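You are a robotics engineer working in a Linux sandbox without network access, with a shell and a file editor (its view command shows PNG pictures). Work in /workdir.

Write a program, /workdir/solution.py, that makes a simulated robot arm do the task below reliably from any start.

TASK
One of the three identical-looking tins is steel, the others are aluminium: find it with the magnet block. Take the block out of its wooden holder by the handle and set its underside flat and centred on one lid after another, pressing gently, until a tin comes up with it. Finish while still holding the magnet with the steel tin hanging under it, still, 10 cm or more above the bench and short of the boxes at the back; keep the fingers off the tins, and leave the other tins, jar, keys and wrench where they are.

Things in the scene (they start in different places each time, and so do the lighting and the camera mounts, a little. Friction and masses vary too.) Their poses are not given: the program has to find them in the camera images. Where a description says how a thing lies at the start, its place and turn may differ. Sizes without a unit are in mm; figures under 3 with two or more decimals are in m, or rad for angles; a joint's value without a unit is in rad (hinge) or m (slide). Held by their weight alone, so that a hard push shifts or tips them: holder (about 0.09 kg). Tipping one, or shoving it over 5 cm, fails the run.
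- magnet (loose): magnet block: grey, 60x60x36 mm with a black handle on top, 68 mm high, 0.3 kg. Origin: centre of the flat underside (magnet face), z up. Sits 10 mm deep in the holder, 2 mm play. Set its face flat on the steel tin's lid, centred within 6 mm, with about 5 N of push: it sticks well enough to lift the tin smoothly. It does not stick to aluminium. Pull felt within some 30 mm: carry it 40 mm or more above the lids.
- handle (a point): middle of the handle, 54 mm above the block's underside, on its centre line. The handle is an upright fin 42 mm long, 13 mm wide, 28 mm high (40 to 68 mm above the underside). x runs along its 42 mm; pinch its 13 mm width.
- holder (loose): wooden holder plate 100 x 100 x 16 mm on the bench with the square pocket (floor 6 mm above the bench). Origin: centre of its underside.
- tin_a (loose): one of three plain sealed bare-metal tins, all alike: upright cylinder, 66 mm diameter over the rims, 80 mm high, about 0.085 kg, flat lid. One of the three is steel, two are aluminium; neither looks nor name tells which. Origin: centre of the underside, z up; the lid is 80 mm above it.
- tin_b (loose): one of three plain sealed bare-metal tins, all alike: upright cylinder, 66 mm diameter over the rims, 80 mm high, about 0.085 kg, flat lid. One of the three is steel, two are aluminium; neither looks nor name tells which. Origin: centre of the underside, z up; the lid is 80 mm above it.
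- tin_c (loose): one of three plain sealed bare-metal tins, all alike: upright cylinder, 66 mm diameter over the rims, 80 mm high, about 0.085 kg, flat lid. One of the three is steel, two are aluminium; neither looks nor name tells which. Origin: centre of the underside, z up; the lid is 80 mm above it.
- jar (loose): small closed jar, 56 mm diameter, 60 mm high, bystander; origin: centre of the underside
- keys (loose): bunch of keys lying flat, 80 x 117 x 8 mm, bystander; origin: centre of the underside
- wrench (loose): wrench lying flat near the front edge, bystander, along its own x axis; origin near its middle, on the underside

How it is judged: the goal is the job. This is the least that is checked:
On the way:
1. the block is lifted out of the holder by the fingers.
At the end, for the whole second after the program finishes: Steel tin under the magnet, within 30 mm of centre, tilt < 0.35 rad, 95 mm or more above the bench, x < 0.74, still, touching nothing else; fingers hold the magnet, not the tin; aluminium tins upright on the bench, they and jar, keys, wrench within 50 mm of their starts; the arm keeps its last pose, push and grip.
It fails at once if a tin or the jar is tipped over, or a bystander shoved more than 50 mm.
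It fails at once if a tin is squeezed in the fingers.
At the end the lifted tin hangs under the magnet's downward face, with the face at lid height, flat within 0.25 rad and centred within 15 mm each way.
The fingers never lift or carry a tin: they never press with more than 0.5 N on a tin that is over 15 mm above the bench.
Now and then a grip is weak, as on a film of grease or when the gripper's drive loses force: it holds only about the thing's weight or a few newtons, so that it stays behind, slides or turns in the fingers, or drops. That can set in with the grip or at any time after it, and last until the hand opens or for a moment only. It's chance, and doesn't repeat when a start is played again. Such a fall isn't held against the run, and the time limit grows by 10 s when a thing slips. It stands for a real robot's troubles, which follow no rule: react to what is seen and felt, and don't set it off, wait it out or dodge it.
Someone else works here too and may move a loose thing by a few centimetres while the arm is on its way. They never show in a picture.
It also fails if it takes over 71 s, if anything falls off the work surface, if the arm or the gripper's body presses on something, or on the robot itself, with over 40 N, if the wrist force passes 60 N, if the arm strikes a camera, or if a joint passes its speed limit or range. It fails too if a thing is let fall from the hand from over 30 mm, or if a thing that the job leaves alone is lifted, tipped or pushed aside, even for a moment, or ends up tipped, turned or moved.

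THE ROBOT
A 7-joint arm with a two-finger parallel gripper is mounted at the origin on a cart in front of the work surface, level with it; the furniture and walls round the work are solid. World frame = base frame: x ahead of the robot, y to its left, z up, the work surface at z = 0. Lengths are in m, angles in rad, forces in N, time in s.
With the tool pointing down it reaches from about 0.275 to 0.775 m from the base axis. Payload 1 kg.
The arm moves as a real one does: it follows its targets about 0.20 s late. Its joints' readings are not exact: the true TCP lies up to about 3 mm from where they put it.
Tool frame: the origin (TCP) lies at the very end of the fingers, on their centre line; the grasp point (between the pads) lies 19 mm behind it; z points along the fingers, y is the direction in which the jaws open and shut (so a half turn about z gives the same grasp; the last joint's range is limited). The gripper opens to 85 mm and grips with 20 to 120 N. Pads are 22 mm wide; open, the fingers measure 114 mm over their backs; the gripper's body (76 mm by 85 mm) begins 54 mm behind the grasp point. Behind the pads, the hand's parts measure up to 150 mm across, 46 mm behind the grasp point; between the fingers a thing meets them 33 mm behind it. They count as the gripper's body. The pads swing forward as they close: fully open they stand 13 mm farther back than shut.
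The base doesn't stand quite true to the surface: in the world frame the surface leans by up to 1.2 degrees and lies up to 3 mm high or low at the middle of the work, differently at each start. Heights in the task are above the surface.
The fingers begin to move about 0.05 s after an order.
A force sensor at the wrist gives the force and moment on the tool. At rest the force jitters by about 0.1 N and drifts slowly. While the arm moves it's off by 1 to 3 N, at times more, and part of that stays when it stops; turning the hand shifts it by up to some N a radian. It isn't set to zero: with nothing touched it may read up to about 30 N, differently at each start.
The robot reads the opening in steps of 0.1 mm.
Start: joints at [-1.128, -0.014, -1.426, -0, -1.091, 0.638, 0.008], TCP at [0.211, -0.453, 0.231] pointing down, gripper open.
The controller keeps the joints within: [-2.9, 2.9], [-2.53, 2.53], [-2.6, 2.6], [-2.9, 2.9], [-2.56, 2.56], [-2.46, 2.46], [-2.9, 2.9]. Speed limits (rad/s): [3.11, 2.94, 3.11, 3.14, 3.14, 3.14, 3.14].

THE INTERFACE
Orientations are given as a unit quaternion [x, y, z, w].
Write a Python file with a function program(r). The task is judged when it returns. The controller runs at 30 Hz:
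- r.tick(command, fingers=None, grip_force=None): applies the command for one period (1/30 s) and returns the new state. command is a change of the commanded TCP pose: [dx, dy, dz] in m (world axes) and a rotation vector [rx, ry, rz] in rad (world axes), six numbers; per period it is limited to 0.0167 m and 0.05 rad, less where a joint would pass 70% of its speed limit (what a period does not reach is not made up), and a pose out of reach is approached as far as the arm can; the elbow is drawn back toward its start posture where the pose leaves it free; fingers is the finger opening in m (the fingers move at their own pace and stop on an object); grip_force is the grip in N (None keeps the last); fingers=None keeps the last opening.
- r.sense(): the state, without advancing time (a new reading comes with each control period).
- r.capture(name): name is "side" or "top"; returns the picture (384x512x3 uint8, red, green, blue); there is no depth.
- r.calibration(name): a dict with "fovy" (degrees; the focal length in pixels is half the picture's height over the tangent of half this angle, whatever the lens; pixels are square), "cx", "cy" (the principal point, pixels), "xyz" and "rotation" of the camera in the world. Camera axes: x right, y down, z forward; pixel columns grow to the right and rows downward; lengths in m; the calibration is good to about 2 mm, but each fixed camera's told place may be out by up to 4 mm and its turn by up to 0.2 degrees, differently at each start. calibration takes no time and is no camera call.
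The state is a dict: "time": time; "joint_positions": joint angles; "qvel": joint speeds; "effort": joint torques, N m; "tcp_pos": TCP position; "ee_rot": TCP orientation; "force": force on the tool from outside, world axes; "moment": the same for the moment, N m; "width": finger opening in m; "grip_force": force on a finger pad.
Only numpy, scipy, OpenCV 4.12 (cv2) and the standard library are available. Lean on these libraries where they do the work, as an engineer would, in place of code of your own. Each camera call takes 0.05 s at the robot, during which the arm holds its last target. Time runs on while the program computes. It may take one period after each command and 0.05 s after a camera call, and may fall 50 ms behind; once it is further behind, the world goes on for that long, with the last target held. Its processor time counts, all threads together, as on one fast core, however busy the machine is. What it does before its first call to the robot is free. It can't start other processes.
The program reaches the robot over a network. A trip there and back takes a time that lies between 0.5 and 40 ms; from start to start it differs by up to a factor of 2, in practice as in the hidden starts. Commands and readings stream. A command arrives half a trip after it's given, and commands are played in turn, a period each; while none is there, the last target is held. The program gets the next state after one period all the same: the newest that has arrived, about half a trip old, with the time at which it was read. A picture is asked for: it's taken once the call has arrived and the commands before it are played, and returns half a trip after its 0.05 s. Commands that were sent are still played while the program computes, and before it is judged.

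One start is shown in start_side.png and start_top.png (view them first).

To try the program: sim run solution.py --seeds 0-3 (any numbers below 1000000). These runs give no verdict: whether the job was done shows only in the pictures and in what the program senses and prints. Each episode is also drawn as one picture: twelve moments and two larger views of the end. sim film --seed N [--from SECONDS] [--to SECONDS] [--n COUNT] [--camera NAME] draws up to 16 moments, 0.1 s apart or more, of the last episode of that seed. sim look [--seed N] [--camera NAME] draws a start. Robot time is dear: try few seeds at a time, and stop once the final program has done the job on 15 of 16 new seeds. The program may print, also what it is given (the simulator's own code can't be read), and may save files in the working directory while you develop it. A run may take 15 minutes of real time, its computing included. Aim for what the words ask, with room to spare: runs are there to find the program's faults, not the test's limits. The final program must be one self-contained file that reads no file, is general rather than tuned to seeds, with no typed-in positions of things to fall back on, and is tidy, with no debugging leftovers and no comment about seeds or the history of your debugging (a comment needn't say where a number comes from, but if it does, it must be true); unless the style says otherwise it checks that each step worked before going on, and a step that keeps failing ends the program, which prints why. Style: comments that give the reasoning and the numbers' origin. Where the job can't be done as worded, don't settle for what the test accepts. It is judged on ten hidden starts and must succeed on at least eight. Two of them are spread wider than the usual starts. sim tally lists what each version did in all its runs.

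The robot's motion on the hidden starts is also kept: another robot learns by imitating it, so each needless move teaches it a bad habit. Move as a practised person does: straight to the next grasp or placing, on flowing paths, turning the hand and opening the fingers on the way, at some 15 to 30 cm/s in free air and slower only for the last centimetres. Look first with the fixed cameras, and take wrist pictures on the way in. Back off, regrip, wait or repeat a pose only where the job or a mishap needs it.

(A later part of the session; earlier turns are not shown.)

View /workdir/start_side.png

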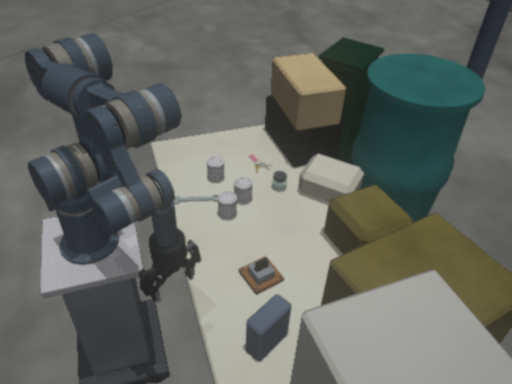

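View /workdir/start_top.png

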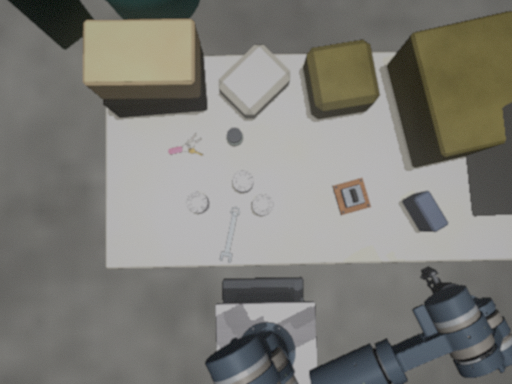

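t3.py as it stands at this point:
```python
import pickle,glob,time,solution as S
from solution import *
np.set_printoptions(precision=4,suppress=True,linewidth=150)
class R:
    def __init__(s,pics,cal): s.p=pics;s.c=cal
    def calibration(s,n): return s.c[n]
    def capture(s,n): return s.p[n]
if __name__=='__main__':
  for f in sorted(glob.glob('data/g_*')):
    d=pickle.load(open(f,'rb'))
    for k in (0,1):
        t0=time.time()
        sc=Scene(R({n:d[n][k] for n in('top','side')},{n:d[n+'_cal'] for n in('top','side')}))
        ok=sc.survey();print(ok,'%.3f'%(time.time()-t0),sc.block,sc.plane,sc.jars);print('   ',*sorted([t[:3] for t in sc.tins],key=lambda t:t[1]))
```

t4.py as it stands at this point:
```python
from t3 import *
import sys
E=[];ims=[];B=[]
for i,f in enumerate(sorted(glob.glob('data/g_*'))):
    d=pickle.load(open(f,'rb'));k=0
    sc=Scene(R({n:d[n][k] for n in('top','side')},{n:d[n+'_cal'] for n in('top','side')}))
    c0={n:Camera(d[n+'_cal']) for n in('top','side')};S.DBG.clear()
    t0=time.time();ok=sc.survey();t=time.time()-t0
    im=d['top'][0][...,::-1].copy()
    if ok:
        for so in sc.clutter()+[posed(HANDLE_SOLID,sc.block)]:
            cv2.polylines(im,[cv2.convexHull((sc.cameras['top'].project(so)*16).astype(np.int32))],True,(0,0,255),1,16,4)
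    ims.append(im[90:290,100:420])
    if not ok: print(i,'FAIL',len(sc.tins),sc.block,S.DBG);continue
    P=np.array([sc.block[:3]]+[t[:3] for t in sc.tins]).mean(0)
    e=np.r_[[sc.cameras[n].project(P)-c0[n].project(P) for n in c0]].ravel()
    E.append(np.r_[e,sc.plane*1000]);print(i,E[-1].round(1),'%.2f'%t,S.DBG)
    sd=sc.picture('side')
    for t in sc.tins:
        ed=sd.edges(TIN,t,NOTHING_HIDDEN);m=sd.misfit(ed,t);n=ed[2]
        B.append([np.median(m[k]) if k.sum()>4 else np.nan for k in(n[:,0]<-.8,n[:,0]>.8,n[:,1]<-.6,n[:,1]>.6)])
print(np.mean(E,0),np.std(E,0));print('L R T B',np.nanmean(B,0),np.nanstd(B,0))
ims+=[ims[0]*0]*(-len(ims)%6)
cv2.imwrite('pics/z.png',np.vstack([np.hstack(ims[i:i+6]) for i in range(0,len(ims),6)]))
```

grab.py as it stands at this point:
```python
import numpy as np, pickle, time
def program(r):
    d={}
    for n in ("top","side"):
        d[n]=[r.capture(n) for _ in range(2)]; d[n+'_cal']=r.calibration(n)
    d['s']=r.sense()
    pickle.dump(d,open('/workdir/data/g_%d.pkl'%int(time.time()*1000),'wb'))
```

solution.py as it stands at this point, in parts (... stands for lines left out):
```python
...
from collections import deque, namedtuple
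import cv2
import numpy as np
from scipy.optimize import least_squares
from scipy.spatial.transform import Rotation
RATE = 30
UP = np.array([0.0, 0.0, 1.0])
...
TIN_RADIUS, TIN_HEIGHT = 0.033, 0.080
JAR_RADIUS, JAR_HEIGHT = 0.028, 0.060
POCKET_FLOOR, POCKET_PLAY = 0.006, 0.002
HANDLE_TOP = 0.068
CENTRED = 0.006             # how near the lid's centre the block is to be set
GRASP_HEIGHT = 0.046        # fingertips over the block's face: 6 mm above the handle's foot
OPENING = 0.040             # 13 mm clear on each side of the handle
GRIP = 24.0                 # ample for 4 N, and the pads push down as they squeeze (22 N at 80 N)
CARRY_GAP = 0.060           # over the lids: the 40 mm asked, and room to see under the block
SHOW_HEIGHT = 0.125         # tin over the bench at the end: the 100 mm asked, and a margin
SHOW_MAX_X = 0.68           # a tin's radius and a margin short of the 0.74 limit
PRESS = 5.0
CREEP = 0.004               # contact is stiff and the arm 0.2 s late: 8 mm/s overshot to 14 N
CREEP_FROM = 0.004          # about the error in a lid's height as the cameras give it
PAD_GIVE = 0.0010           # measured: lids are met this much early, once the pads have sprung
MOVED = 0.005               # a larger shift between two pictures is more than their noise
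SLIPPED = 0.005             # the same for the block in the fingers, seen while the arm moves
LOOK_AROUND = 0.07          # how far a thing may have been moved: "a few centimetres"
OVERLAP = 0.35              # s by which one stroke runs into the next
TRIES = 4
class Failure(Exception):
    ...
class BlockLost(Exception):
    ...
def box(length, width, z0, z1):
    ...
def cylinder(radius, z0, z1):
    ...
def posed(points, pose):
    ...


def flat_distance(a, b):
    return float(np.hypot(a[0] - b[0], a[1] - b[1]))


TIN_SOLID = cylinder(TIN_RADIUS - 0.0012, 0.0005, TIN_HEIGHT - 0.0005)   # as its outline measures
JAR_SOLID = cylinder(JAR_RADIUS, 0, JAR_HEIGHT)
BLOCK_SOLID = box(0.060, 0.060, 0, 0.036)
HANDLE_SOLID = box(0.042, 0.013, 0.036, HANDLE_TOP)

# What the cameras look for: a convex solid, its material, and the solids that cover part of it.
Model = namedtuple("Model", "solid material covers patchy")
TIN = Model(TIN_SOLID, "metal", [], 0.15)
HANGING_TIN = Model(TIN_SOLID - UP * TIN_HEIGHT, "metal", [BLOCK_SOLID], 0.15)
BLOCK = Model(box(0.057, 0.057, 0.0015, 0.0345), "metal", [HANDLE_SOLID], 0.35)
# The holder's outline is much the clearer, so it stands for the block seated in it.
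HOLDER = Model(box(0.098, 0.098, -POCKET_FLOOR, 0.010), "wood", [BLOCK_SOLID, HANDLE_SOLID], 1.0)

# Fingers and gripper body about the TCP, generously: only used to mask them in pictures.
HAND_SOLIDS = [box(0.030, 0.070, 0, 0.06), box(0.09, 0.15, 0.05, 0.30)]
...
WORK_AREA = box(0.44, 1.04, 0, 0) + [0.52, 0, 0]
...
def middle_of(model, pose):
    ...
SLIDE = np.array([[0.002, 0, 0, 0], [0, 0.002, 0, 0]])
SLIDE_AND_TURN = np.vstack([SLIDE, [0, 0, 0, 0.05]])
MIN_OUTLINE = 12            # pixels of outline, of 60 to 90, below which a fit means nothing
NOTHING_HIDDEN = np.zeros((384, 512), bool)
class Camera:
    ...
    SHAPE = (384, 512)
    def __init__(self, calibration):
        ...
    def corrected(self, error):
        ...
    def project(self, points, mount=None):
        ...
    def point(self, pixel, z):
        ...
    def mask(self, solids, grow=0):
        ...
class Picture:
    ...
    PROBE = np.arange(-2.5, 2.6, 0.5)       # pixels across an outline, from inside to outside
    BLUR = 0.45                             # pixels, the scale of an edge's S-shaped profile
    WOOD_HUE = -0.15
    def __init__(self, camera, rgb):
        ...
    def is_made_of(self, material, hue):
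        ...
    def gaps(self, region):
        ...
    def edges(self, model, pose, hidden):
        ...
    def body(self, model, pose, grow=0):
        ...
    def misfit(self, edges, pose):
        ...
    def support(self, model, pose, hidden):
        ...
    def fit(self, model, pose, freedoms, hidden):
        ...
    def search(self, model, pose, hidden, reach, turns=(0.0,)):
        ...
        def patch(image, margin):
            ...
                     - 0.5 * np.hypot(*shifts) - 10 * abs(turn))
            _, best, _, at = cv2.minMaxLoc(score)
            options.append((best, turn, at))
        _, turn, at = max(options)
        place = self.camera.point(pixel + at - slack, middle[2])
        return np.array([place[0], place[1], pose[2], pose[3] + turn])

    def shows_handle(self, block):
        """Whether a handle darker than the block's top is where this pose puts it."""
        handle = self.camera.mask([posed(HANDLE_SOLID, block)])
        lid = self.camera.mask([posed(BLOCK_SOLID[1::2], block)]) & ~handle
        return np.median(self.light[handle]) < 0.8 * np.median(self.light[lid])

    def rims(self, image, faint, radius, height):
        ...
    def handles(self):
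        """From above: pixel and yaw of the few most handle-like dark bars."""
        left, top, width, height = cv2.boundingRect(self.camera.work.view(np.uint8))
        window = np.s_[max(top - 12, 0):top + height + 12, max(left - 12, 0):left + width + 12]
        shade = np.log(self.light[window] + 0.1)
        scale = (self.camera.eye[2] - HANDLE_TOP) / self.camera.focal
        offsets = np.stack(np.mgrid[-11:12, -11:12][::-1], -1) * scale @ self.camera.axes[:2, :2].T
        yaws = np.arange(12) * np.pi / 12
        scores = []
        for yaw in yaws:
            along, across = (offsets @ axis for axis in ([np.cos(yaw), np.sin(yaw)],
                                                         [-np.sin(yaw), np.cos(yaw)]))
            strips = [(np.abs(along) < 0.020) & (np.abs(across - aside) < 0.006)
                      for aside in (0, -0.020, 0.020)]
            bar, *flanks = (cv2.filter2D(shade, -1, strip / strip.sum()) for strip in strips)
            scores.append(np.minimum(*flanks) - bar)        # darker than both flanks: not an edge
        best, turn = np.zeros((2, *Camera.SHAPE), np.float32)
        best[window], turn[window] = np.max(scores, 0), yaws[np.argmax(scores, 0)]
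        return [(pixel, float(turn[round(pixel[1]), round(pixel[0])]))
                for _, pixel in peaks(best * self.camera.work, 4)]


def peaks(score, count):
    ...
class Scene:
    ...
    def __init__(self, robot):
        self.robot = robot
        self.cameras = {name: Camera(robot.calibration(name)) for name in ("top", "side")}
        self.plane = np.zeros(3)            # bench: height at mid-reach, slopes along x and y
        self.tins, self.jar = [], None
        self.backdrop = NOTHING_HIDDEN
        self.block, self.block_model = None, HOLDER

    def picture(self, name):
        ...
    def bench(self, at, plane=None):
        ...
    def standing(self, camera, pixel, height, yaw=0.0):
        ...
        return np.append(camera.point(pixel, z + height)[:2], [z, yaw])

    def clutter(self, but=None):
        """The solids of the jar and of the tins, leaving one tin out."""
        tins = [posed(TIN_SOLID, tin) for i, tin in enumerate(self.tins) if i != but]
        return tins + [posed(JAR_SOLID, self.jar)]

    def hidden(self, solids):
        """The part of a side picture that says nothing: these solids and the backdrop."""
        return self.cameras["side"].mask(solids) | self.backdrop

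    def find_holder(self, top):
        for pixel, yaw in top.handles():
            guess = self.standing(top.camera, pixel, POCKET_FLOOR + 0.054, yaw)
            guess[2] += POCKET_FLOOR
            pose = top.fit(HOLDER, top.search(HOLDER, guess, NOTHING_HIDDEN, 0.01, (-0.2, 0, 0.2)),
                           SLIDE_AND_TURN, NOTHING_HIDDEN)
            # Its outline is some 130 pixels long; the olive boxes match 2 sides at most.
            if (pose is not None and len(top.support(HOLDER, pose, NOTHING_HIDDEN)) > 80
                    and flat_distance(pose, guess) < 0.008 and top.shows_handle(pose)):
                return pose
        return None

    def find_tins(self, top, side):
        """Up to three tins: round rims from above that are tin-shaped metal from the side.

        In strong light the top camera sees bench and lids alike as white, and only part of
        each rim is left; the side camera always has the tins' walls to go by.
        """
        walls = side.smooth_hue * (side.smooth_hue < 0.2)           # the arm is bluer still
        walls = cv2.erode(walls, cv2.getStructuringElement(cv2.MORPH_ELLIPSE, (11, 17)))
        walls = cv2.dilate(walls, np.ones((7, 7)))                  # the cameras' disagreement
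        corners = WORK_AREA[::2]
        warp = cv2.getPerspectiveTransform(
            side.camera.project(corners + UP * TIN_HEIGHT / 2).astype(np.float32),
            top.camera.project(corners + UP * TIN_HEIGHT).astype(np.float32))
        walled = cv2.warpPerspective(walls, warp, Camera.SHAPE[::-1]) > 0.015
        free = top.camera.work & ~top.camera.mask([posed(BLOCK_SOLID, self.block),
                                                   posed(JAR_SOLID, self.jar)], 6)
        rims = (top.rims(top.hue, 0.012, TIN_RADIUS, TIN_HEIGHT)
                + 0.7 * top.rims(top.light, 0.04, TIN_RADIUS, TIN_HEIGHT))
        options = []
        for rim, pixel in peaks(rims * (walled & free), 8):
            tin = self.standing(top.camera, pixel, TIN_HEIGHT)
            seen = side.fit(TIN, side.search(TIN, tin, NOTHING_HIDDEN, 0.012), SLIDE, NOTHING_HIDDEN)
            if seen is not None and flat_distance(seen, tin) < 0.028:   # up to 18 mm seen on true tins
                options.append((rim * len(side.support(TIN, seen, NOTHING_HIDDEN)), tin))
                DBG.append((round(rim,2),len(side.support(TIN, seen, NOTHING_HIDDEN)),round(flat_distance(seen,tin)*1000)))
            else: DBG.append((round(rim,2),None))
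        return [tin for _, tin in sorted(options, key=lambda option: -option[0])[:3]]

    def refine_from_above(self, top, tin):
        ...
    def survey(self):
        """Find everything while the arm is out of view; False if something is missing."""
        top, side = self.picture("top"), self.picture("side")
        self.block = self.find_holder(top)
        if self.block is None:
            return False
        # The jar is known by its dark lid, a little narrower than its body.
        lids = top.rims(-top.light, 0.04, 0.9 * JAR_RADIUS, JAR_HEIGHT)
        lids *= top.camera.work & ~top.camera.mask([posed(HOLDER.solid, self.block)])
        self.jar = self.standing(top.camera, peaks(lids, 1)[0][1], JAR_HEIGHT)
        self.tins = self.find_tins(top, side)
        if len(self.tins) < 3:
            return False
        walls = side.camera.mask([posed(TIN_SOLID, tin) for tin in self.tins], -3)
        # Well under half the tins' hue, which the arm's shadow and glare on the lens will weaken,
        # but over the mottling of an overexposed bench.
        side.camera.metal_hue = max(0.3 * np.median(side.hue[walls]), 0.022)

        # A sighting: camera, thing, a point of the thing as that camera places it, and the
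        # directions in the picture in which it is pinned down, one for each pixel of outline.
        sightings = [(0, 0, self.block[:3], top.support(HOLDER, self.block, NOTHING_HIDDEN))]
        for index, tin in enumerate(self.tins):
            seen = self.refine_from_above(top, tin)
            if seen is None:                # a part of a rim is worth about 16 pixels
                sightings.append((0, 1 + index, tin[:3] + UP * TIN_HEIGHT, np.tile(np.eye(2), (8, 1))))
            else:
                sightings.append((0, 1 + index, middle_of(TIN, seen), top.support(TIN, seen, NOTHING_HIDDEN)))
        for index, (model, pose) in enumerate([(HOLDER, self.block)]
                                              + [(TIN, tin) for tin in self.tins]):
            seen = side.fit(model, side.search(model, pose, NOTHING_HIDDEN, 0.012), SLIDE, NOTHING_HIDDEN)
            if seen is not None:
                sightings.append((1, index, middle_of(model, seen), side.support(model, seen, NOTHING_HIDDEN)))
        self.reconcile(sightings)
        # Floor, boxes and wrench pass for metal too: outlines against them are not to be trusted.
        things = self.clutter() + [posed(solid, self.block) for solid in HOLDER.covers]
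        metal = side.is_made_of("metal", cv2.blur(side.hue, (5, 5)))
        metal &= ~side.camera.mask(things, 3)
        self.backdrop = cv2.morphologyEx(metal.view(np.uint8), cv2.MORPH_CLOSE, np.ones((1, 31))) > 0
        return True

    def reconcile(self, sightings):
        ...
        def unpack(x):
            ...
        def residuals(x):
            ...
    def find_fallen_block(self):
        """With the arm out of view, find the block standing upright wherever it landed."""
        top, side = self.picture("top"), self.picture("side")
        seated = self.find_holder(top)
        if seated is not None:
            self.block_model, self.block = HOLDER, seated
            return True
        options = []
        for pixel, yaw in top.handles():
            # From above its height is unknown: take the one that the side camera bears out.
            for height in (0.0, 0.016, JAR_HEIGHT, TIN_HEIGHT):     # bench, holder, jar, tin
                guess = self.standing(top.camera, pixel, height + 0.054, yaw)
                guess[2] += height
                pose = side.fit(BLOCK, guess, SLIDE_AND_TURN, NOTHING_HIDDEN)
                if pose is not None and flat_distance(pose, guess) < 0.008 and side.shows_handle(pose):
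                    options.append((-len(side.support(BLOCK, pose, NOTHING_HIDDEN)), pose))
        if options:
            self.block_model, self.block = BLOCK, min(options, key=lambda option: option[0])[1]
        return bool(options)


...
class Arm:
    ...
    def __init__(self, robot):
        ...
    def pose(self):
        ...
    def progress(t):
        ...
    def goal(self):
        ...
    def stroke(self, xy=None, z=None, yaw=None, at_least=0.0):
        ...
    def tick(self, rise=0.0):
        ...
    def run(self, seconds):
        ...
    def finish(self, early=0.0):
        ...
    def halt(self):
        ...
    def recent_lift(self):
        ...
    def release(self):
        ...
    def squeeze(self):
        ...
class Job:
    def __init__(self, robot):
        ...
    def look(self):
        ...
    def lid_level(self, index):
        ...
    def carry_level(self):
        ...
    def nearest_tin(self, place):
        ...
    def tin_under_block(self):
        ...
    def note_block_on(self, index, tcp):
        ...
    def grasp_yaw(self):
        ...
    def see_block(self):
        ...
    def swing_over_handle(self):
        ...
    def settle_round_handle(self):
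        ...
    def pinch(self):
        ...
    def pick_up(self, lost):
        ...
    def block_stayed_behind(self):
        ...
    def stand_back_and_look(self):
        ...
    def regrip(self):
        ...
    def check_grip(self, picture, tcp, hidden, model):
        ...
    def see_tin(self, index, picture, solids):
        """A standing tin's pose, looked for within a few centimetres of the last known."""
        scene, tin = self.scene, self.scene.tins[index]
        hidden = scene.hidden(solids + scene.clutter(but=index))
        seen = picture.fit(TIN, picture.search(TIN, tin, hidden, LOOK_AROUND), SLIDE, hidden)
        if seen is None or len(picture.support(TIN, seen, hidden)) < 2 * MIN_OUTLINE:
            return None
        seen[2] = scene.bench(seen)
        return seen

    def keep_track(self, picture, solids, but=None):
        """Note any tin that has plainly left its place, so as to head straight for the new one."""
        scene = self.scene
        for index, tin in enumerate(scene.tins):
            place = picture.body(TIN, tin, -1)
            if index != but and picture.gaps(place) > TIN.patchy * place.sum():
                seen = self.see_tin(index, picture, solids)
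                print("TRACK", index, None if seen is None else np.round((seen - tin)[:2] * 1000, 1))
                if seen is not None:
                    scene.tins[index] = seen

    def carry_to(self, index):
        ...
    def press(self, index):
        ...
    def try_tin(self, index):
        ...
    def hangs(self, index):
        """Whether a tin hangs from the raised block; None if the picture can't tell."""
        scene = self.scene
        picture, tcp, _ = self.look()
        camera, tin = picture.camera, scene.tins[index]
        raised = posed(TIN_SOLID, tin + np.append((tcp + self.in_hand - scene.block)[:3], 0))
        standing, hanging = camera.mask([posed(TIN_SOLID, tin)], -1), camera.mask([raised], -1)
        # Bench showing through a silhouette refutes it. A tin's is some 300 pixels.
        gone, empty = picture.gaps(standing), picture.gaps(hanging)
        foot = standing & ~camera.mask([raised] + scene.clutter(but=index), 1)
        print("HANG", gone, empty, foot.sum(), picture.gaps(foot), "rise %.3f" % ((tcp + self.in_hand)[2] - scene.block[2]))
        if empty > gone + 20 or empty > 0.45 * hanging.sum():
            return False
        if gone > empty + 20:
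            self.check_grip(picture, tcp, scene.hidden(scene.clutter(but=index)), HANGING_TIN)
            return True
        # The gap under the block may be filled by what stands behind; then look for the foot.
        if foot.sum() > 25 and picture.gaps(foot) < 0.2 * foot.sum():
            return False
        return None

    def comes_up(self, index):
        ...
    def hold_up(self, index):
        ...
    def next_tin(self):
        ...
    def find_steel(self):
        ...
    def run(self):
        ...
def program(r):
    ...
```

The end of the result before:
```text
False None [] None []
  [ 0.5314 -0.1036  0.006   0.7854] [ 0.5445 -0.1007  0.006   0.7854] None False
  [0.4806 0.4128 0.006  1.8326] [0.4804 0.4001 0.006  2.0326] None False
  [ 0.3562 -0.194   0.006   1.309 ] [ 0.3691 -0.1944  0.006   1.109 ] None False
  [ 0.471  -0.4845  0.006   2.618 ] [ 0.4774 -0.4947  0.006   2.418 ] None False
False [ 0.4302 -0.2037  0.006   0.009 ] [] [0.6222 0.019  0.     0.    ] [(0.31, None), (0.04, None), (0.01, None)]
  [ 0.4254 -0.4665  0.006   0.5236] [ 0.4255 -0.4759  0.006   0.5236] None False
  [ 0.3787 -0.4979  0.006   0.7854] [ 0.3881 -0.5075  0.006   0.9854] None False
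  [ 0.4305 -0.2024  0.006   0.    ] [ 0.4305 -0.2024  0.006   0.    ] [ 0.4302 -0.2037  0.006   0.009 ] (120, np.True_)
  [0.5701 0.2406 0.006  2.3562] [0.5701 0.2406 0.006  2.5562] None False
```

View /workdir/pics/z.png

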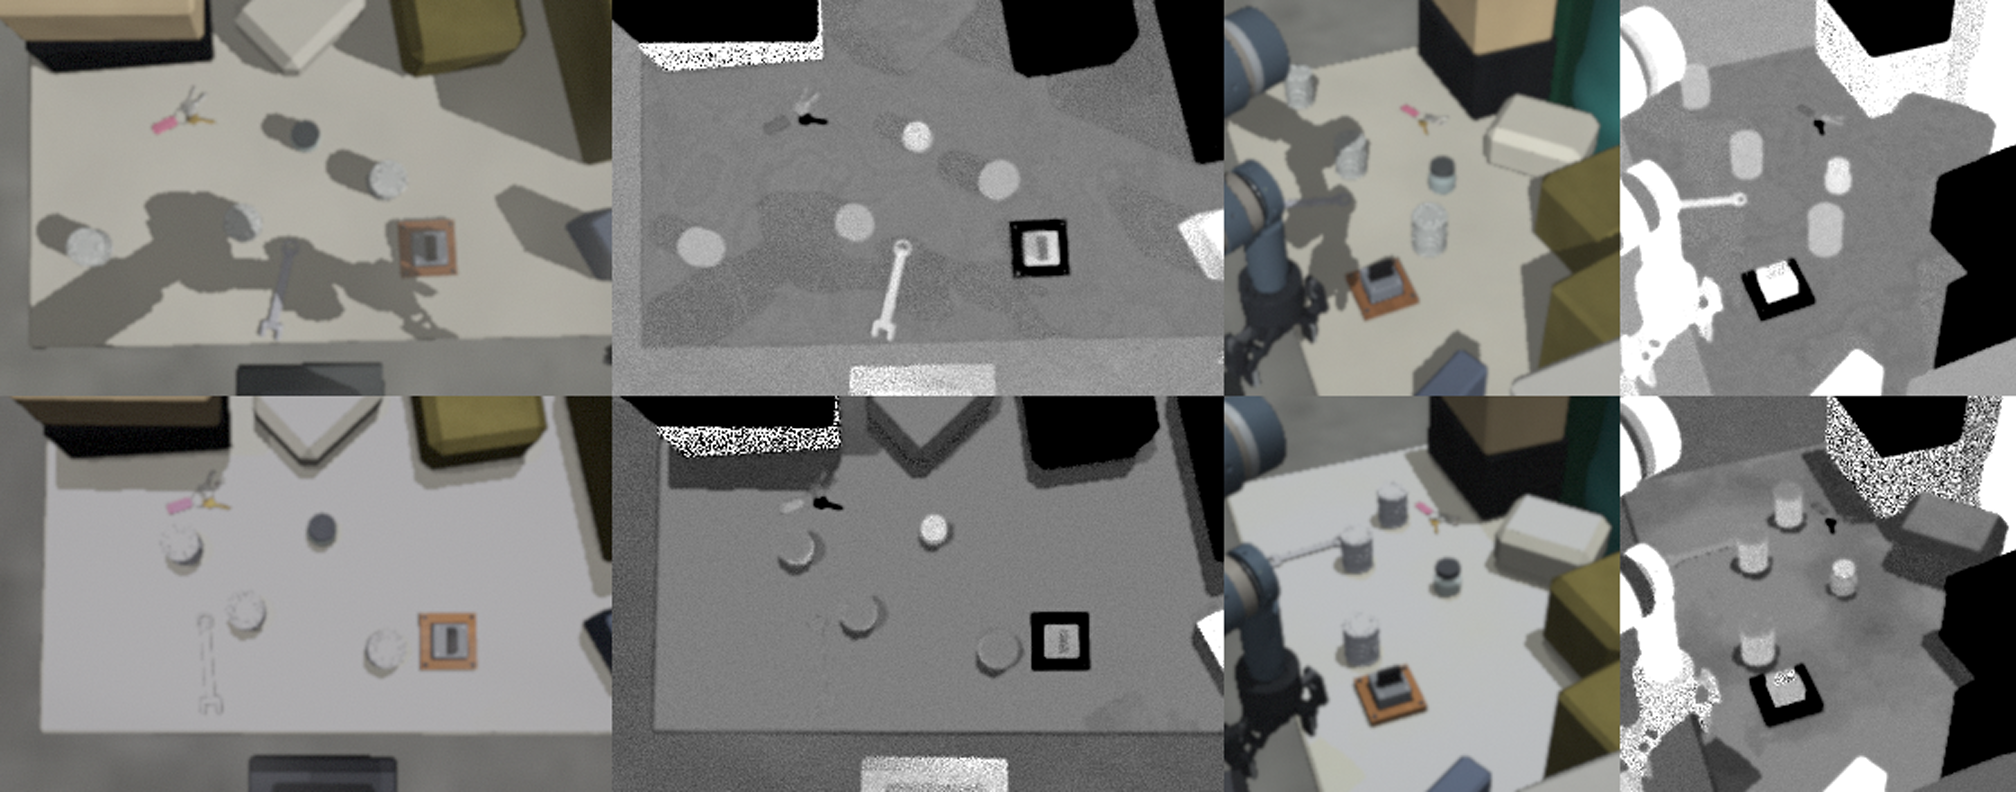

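```bash
cd /workdir; python3 - <<'E'
s=open('solution.py').read()
def rep(a,b,n=1):
    global s
    assert s.count(a)>=1,a
    s=s.replace(a,b)
a=s.index("    def find_holder(self");b=s.index("    def find_tins(")
s=s[:a]+'''    def find_holder(self, top):
        """The seated block's pose: from above, a ring of wood with a block-sized hole."""
        wood = top.is_made_of("wood", top.smooth_hue) & top.camera.work
        contours, links = cv2.findContours(wood.view(np.uint8), cv2.RETR_CCOMP, cv2.CHAIN_APPROX_NONE)
        for contour, link in zip(contours, links[0] if contours else []):
            if link[3] < 0 or not 200 < cv2.contourArea(contour) < 700:     # the block: 400 pixels
                continue
            rim = np.array([top.camera.point(pixel, 0.03)[:2] for pixel in contour[:, 0]], np.float32)
            middle, _, angle = cv2.minAreaRect(rim)
            pose = np.array([*middle, self.bench(middle) + POCKET_FLOOR, np.radians(angle)])
            pose = top.search(HOLDER, pose, NOTHING_HIDDEN, 0.01)
            pose = top.fit(HOLDER, pose, SLIDE_AND_TURN, NOTHING_HIDDEN)
            if pose is not None:            # the square leaves a quarter turn open; the handle settles it
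                return min((pose, pose - [0, 0, 0, np.pi / 2]), key=top.handle_shade)
        return None

'''+s[b:]
a=s.index("    def shows_handle(");b=s.index("    def rims(")
s=s[:a]+'''    def handle_shade(self, block):
        """Brightness where this pose puts the handle, over that of the block's top."""
        handle = self.camera.mask([posed(HANDLE_SOLID, block)])
        around = self.camera.mask([posed(BLOCK_SOLID[1::2], block)]) & ~handle
        return self.light[handle].mean() / self.light[around].mean()

'''+s[b:]
rep('and side.shows_handle(pose)','and top.handle_shade(guess) < 0.9')
rep('peaks(best * self.camera.work, 4)','peaks(best * self.camera.work, 8)')
rep('''HANGING_TIN =''','''TIN_WALL = TIN._replace(covers=[LID_SOLID])                     # for when lids burn out to white
HANGING_TIN =''')
rep('''JAR_SOLID = cyl''','''LID_SOLID = cylinder(TIN_RADIUS, TIN_HEIGHT, TIN_HEIGHT)
JAR_SOLID = cyl''')
rep('(11, 17)))','(11, 9)))')
rep('corners + UP * TIN_HEIGHT / 2)','corners + UP * TIN_HEIGHT / 3)')
rep('''            seen = side.fit(TIN, side.search(TIN, tin, NOTHING_HIDDEN, 0.012), SLIDE, NOTHING_HIDDEN)
''','''            seen = side.fit(TIN_WALL, side.search(TIN_WALL, tin, NOTHING_HIDDEN, 0.012), SLIDE, NOTHING_HIDDEN)
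''')
rep('peaks(rims * (walled & free), 8)','peaks(rims * (walled & free), 10)')
rep('''        walls = side.camera.mask([posed(TIN_SOLID, tin) for tin in self.tins], -3)
''','''        wall_hue = np.median([np.median(side.hue[side.body(TIN_WALL, tin, -2)]) for tin in self.tins])
        lid_hue = min(np.median(side.hue[side.camera.mask([posed(LID_SOLID, tin)], -1)]) for tin in self.tins)
''')
rep('''max(0.3 * np.median(side.hue[walls]), 0.022)''','''max(0.3 * wall_hue, 0.022)
        self.tin_model = TIN if lid_hue > 1.6 * side.camera.metal_hue else TIN_WALL
        DBG.append(('hue',round(float(wall_hue),3),round(float(lid_hue),3)))''')
rep('[(TIN, tin) for tin in self.tins]','[(self.tin_model, tin) for tin in self.tins]')
rep('''        self.backdrop = NOTHING_HIDDEN
''','''        self.tin_model = TIN
        self.backdrop = NOTHING_HIDDEN
''')
rep('''    def hidden(self''','''    def white_lids(self, but=None):
        """The part of a side picture where a standing tin's lid may pass for bench."""
        return self.cameras["side"].mask([posed(cover, tin) for i, tin in enumerate(self.tins)
                                          for cover in self.tin_model.covers if i != but], 1)

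    def hidden(self''')
rep('''        seen = picture.fit(TIN, picture.search(TIN, tin, hidden, LOOK_AROUND), SLIDE, hidden)
''','''        seen = picture.search(scene.tin_model, tin, hidden, LOOK_AROUND)
        seen = picture.fit(scene.tin_model, seen, SLIDE, hidden)
''')
rep('place = picture.body(TIN, tin, -1)','place = picture.body(TIN, tin, -1) & ~scene.white_lids()')
rep('''        standing, hanging = camera.mask([posed(TIN_SOLID, tin)], -1), camera.mask([raised], -1)
''','''        standing = picture.body(TIN, tin, -1) & ~scene.white_lids()
        hanging = camera.mask([raised], -1) & ~scene.white_lids(but=index)
''')
open('solution.py','w').write(s)
E
sed -i 's/for _ in range(2)/for _ in range(1)/' grab.py; sim run grab.py --seeds 180-219 | tail -1
cat > t4.py <<'E'
from t3 import *
import sys
E=[];ims=[]
for i,f in enumerate(sorted(glob.glob('data/g_*'))+['data/r_1799220625602.pkl','data/r_1799220653692.pkl']):
    d=pickle.load(open(f,'rb'))
    r=R({n:d[n][0] for n in('top','side')},{n:d[n+'_cal'] for n in('top','side')}) if 'top' in d else R({n:im for n,im,_,_ in d['pics'][:2]},d['cal'])
    sc=Scene(r);S.DBG.clear();ok=sc.survey()
    im=r.p['top'][...,::-1].copy()
    if ok:
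        for so in sc.clutter()+[posed(HANDLE_SOLID,sc.block)]:
            cv2.polylines(im,[cv2.convexHull((sc.cameras['top'].project(so)*16).astype(np.int32))],True,(0,0,255),1,16,4)
    ims.append(cv2.putText(im[90:290,100:420].copy(),str(i),(2,12),0,.45,(0,0,255)))
    if not ok: print(i,'FAIL',len(sc.tins),sc.block,S.DBG);continue
    q=sorted([round(x[0]*x[1]) for x in S.DBG if len(x)==3 and not isinstance(x[0],str)])[::-1]
    top=sc.picture('top');w=np.median(top.hue[top.body(HOLDER,sc.block,-1)])
    print(i,q,S.DBG[-2:],'wall' if sc.tin_model is TIN_WALL else '',(sc.plane*1000).round(),'wood %.2f shade %.2f %.2f'%(w,top.handle_shade(sc.block),top.handle_shade(sc.block+[0,0,0,1.57])))
ims=ims[32:];ims+=[ims[0]*0]*(-len(ims)%6)
cv2.imwrite('pics/z.png',np.vstack([np.hstack(ims[i:i+6]) for i in range(0,len(ims),6)]))
E
python3 t4.py
```

View /workdir/pics/z.png

```text
40 run
0 [63, 61, 50] [('hue', 0.082, 0.077), ('cost', 3.6, 4.5, 8)]  [-1. -8. -3.] wood -0.35 shade 0.43 0.84
1 [98, 68, 57, 3] [('hue', 0.076, 0.075), ('cost', 0.7, 2.5, 8)]  [ 0. -2.  7.] wood -0.34 shade 0.46 0.86
2 [60, 57, 46] [('hue', 0.09, 0.088), ('cost', 1.5, 1.6, 8)]  [-0.  1. -9.] wood -0.35 shade 0.55 0.90
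3 [71, 66, 58, 3] [('hue', 0.099, 0.1), ('cost', 4.7, 3.5, 8)]  [ 0.  3. 12.] wood -0.35 shade 0.43 0.79
4 [24, 16, 11, 4] [('hue', 0.094, 0.093), ('cost', 2.3, 4.2, 8)]  [ 1. -6.  1.] wood -0.32 shade 0.65 0.94
5 [45, 32, 31, 5] [('hue', 0.059, 0.08), ('cost', 9.1, 4.4, 8)]  [ 0. -7. -6.] wood -0.39 shade 0.47 0.88
6 [78, 53, 46] [('hue', 0.068, 0.065), ('cost', 2.7, 5.5, 8)]  [ 0. -5. 17.] wood -0.41 shade 0.46 0.85
7 [55, 50, 48] [('hue', 0.075, 0.083), ('cost', 0.9, 2.1, 8)]  [0. 8. 7.] wood -0.37 shade 0.50 0.92
8 [95, 64, 61] [('hue', 0.077, 0.088), ('cost', 1.6, 2.5, 8)]  [ 0. -8.  8.] wood -0.32 shade 0.50 0.85
9 [60, 49, 40, 8] [('hue', 0.051, 0.069), ('cost', 10.8, 8.3, 8)]  [  0.  -1. -13.] wood -0.37 shade 0.48 0.88
10 [72, 60, 45] [('hue', 0.064, 0.114), ('cost', 9.1, 2.9, 8)]  [ -0.  -9. -10.] wood -0.39 shade 0.50 0.88
11 [80, 68, 47] [('hue', 0.064, 0.068), ('cost', 1.3, 3.6, 8)]  [ 0.  3. -5.] wood -0.35 shade 0.47 0.78
12 [70, 43, 41, 12, 3] [('hue', 0.104, 0.096), ('cost', 1.3, 4.4, 8)]  [  0.   4. -11.] wood -0.36 shade 0.51 0.87
13 [78, 59, 48, 4] [('hue', 0.119, 0.117), ('cost', 2.7, 2.1, 8)]  [ -1.   5. -10.] wood -0.35 shade 0.49 0.86
14 [90, 65, 62, 9] [('hue', 0.095, 0.094), ('cost', 0.4, 1.3, 8)]  [ 0. -3. -2.] wood -0.30 shade 0.62 0.91
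15 [29, 26, 20, 6, 4] [('hue', 0.066, 0.06), ('cost', 2.1, 2.6, 8)]  [-0. -2. 14.] wood -0.32 shade 0.66 0.94
16 [75, 67, 40] [('hue', 0.11, 0.107), ('cost', 1.9, 3.7, 8)]  [-0.  0.  8.] wood -0.26 shade 0.59 0.89
17 [62, 62, 56, 3] [('hue', 0.088, 0.088), ('cost', 2.9, 3.0, 8)]  [  0.  -2. -15.] wood -0.37 shade 0.48 0.87
18 [66, 65, 58, 2] [('hue', 0.105, 0.103), ('cost', 1.2, 2.5, 8)]  [ 0. 10.  7.] wood -0.35 shade 0.43 0.84
19 [85, 73, 67, 4] [('hue', 0.109, 0.108), ('cost', 0.6, 1.7, 8)]  [-0.  7.  8.] wood -0.34 shade 0.50 0.89
20 [41, 40, 20, 6, 4] [('hue', 0.066, 0.044), ('cost', 5.9, 5.9, 8)]  [  1. -15. -12.] wood -0.41 shade 0.48 0.85
21 [54, 52, 26] [('hue', 0.058, 0.06), ('cost', 4.3, 3.1, 8)]  [ 1. -8.  9.] wood -0.44 shade 0.47 0.87
22 [66, 59, 50, 5] [('hue', 0.095, 0.093), ('cost', 1.1, 1.6, 8)]  [-0.  1.  9.] wood -0.38 shade 0.46 0.81
23 [42, 39, 28] [('hue', 0.086, 0.087), ('cost', 5.3, 7.6, 8)]  [  0.   9. -16.] wood -0.43 shade 0.48 0.86
24 [21, 17, 12] [('hue', 0.089, 0.092), ('cost', 2.8, 9.3, 8)]  [ 0. 19.  6.] wood -0.34 shade 0.56 0.88
25 [72, 50, 42, 2] [('hue', 0.1, 0.098), ('cost', 1.6, 4.1, 8)]  [  1.  12. -10.] wood -0.37 shade 0.45 0.79
26 [53, 41, 36, 14, 4] [('hue', 0.047, 0.054), ('cost', 1.0, 2.4, 8)]  [  0. -16.   1.] wood -0.41 shade 0.52 0.89
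27 [71, 65, 48, 4] [('hue', 0.083, 0.084), ('cost', 1.5, 3.0, 8)]  [ 1.  8. -7.] wood -0.37 shade 0.45 0.84
28 [94, 74, 48] [('hue', 0.108, 0.112), ('cost', 2.4, 2.8, 8)]  [ 0.  1. 13.] wood -0.36 shade 0.48 0.82
29 [71, 66, 46, 3] [('hue', 0.094, 0.093), ('cost', 1.5, 1.8, 8)]  [ 0. -3.  2.] wood -0.36 shade 0.42 0.84
30 [63, 57, 42, 3, 2] [('hue', 0.065, 0.062), ('cost', 5.1, 4.2, 8)]  [-1.  8.  9.] wood -0.29 shade 0.58 0.91
31 [59, 58, 40, 13] [('hue', 0.096, 0.075), ('cost', 2.3, 3.1, 8)]  [-0.  8.  2.] wood -0.38 shade 0.51 0.91
32 [62, 59, 55, 2] [('hue', 0.09, 0.089), ('cost', 0.6, 1.6, 8)]  [-0.  3. -3.] wood -0.36 shade 0.46 0.87
33 [97, 72, 71] [('hue', 0.086, 0.087), ('cost', 0.4, 2.4, 8)]  [-0. -0. -8.] wood -0.36 shade 0.45 0.83
34 [75, 46, 41] [('hue', 0.062, 0.081), ('cost', 3.6, 3.6, 8)]  [  0.  10. -13.] wood -0.38 shade 0.47 0.86
35 [95, 73, 60] [('hue', 0.1, 0.093), ('cost', 1.7, 2.6, 8)]  [-0. -4. 12.] wood -0.24 shade 0.69 0.93
36 [93, 82, 63, 6] [('hue', 0.11, 0.107), ('cost', 0.7, 1.0, 8)]  [ 0. -4. -1.] wood -0.35 shade 0.41 0.80
37 [96, 73, 43, 10, 3] [('hue', 0.111, 0.115), ('cost', 0.8, 3.3, 8)]  [-1. -0. 15.] wood -0.29 shade 0.58 0.94
38 [24, 17, 14, 6] [('hue', 0.037, 0.051), ('cost', 5.3, 1.3, 8)]  [ 0. -3. -4.] wood -0.37 shade 0.58 0.90
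39 [87, 68, 59, 5, 3] [('hue', 0.07, 0.084), ('cost', 2.9, 6.3, 8)]  [  1.  -8. -20.] wood -0.30 shade 0.57 0.89
40 [73, 45, 35, 1] [('hue', 0.129, 0.128), ('cost', 2.0, 3.0, 8)]  [ 0. -4.  3.] wood -0.36 shade 0.46 0.86
41 [70, 59, 54, 13, 2] [('hue', 0.108, 0.106), ('cost', 2.0, 5.5, 8)]  [-0. -4.  7.] wood -0.34 shade 0.50 0.91
42 [79, 74, 70, 12, 9] [('hue', 0.094, 0.103), ('cost', 3.1, 0.9, 8)]  [-0. -2.  5.] wood -0.35 shade 0.49 0.85
43 [69, 64, 58, 12, 6, 5] [('hue', 0.072, 0.083), ('cost', 3.3, 2.8, 8)]  [ 1. 10.  5.] wood -0.36 shade 0.47 0.83
44 [97, 88, 83] [('hue', 0.09, 0.09), ('cost', 3.3, 1.2, 8)]  [ 0. -0.  9.] wood -0.35 shade 0.46 0.85
45 [68, 67, 56] [('hue', 0.086, 0.083), ('cost', 1.1, 3.4, 8)]  [  0.  -6. -16.] wood -0.30 shade 0.63 0.86
46 [52, 45, 45, 2] [('hue', 0.12, 0.118), ('cost', 0.4, 1.5, 8)]  [0. 1. 4.] wood -0.37 shade 0.49 0.85
47 [72, 61, 34, 10, 2] [('hue', 0.057, 0.069), ('cost', 1.7, 0.4, 8)]  [-0.  1. -0.] wood -0.36 shade 0.48 0.85
48 [42, 25, 20, 6] [('hue', 0.106, 0.106), ('cost', 3.2, 5.3, 8)]  [ 1.  3. 17.] wood -0.33 shade 0.57 0.89
49 [82, 70, 35, 9, 3] [('hue', 0.069, 0.09), ('cost', 1.6, 3.3, 8)]  [ 0. 12.  8.] wood -0.34 shade 0.47 0.88
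50 [82, 74, 48, 2] [('hue', 0.105, 0.105), ('cost', 6.2, 4.5, 8)]  [ 0.  5. -5.] wood -0.24 shade 0.67 0.90
51 [97, 80, 58, 2] [('hue', 0.084, 0.084), ('cost', 0.3, 3.3, 8)]  [ 1.  2. -9.] wood -0.24 shade 0.68 0.87
52 [59, 27, 27, 5, 5] [('hue', 0.108, 0.108), ('cost', 2.9, 4.5, 8)]  [  1.   3. -11.] wood -0.41 shade 0.48 0.86
53 [20, 8, 5, 5, 4] [('hue', 0.112, 0.069), ('cost', 7.3, 22.0, 7)]  [ -1. -19. -46.] wood -0.40 shade 0.48 0.85
54 [97, 89, 48] [('hue', 0.12, 0.121), ('cost', 1.4, 2.6, 8)]  [ 1. -5.  4.] wood -0.37 shade 0.44 0.84
55 [69, 67, 61, 9, 4] [('hue', 0.109, 0.105), ('cost', 1.0, 3.0, 8)]  [-0.  5. -7.] wood -0.35 shade 0.48 0.92
56 [96, 73, 64, 11, 4] [('hue', 0.093, 0.092), ('cost', 0.6, 3.4, 8)]  [ 0. -5.  6.] wood -0.36 shade 0.45 0.85
57 [89, 82, 40, 3] [('hue', 0.105, 0.104), ('cost', 0.5, 0.5, 8)]  [ 0. -0.  2.] wood -0.34 shade 0.42 0.84
58 [78, 73, 67, 2] [('hue', 0.072, 0.077), ('cost', 0.6, 0.9, 8)]  [ 0.  6. -1.] wood -0.26 shade 0.65 0.83
59 [92, 91, 88] [('hue', 0.1, 0.101), ('cost', 1.8, 3.1, 8)]  [  0. -12.  -9.] wood -0.37 shade 0.45 0.79
60 [77, 76, 66, 2] [('hue', 0.103, 0.102), ('cost', 3.0, 3.7, 8)]  [ 0. -5.  4.] wood -0.35 shade 0.50 0.90
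61 [78, 76, 66] [('hue', 0.085, 0.095), ('cost', 4.9, 8.2, 8)]  [  1. -11. -10.] wood -0.29 shade 0.60 0.94
62 [92, 63, 56] [('hue', 0.059, 0.063), ('cost', 1.8, 9.7, 8)]  [  1.   9. -16.] wood -0.35 shade 0.52 0.87
63 [64, 54, 53, 6] [('hue', 0.093, 0.096), ('cost', 0.3, 0.5, 8)]  [ 0. -1.  7.] wood -0.35 shade 0.47 0.83
64 [71, 68, 64, 6, 5] [('hue', 0.08, 0.089), ('cost', 2.4, 3.0, 8)]  [ -0.  13. -12.] wood -0.27 shade 0.63 0.87
65 [75, 69, 55, 13, 3] [('hue', 0.102, 0.118), ('cost', 1.4, 1.4, 8)]  [-0. -0. -2.] wood -0.29 shade 0.62 0.92
66 [73, 64, 62, 3, 3] [('hue', 0.078, 0.102), ('cost', 3.0, 5.0, 8)]  [ 1. -0.  7.] wood -0.27 shade 0.66 0.93
67 [85, 80, 74] [('hue', 0.057, 0.064), ('cost', 14.2, 11.4, 8)]  [  1.   1. -11.] wood -0.34 shade 0.49 0.86
68 [86, 83, 74, 12] [('hue', 0.072, 0.078), ('cost', 2.1, 4.3, 8)]  [ -1.   1. -15.] wood -0.36 shade 0.45 0.82
69 [76, 70, 68, 13] [('hue', 0.068, 0.064), ('cost', 2.3, 5.3, 8)]  [ -1.  -4. -13.] wood -0.21 shade 0.66 0.90
70 [94, 77, 62] [('hue', 0.118, 0.114), ('cost', 0.5, 2.4, 8)]  [  1.  -3. -13.] wood -0.36 shade 0.45 0.79
71 [80, 47, 43] [('hue', 0.064, 0.085), ('cost', 1.3, 2.8, 8)]  [-1.  9.  9.] wood -0.35 shade 0.58 0.90
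72 FAIL 0 None []
73 [22, 15, 9] [('hue', 0.055, 0.008), ('cost', 3.3, 10.3, 8)] wall [-1. 16. 22.] wood -0.32 shade 0.68 0.96
```

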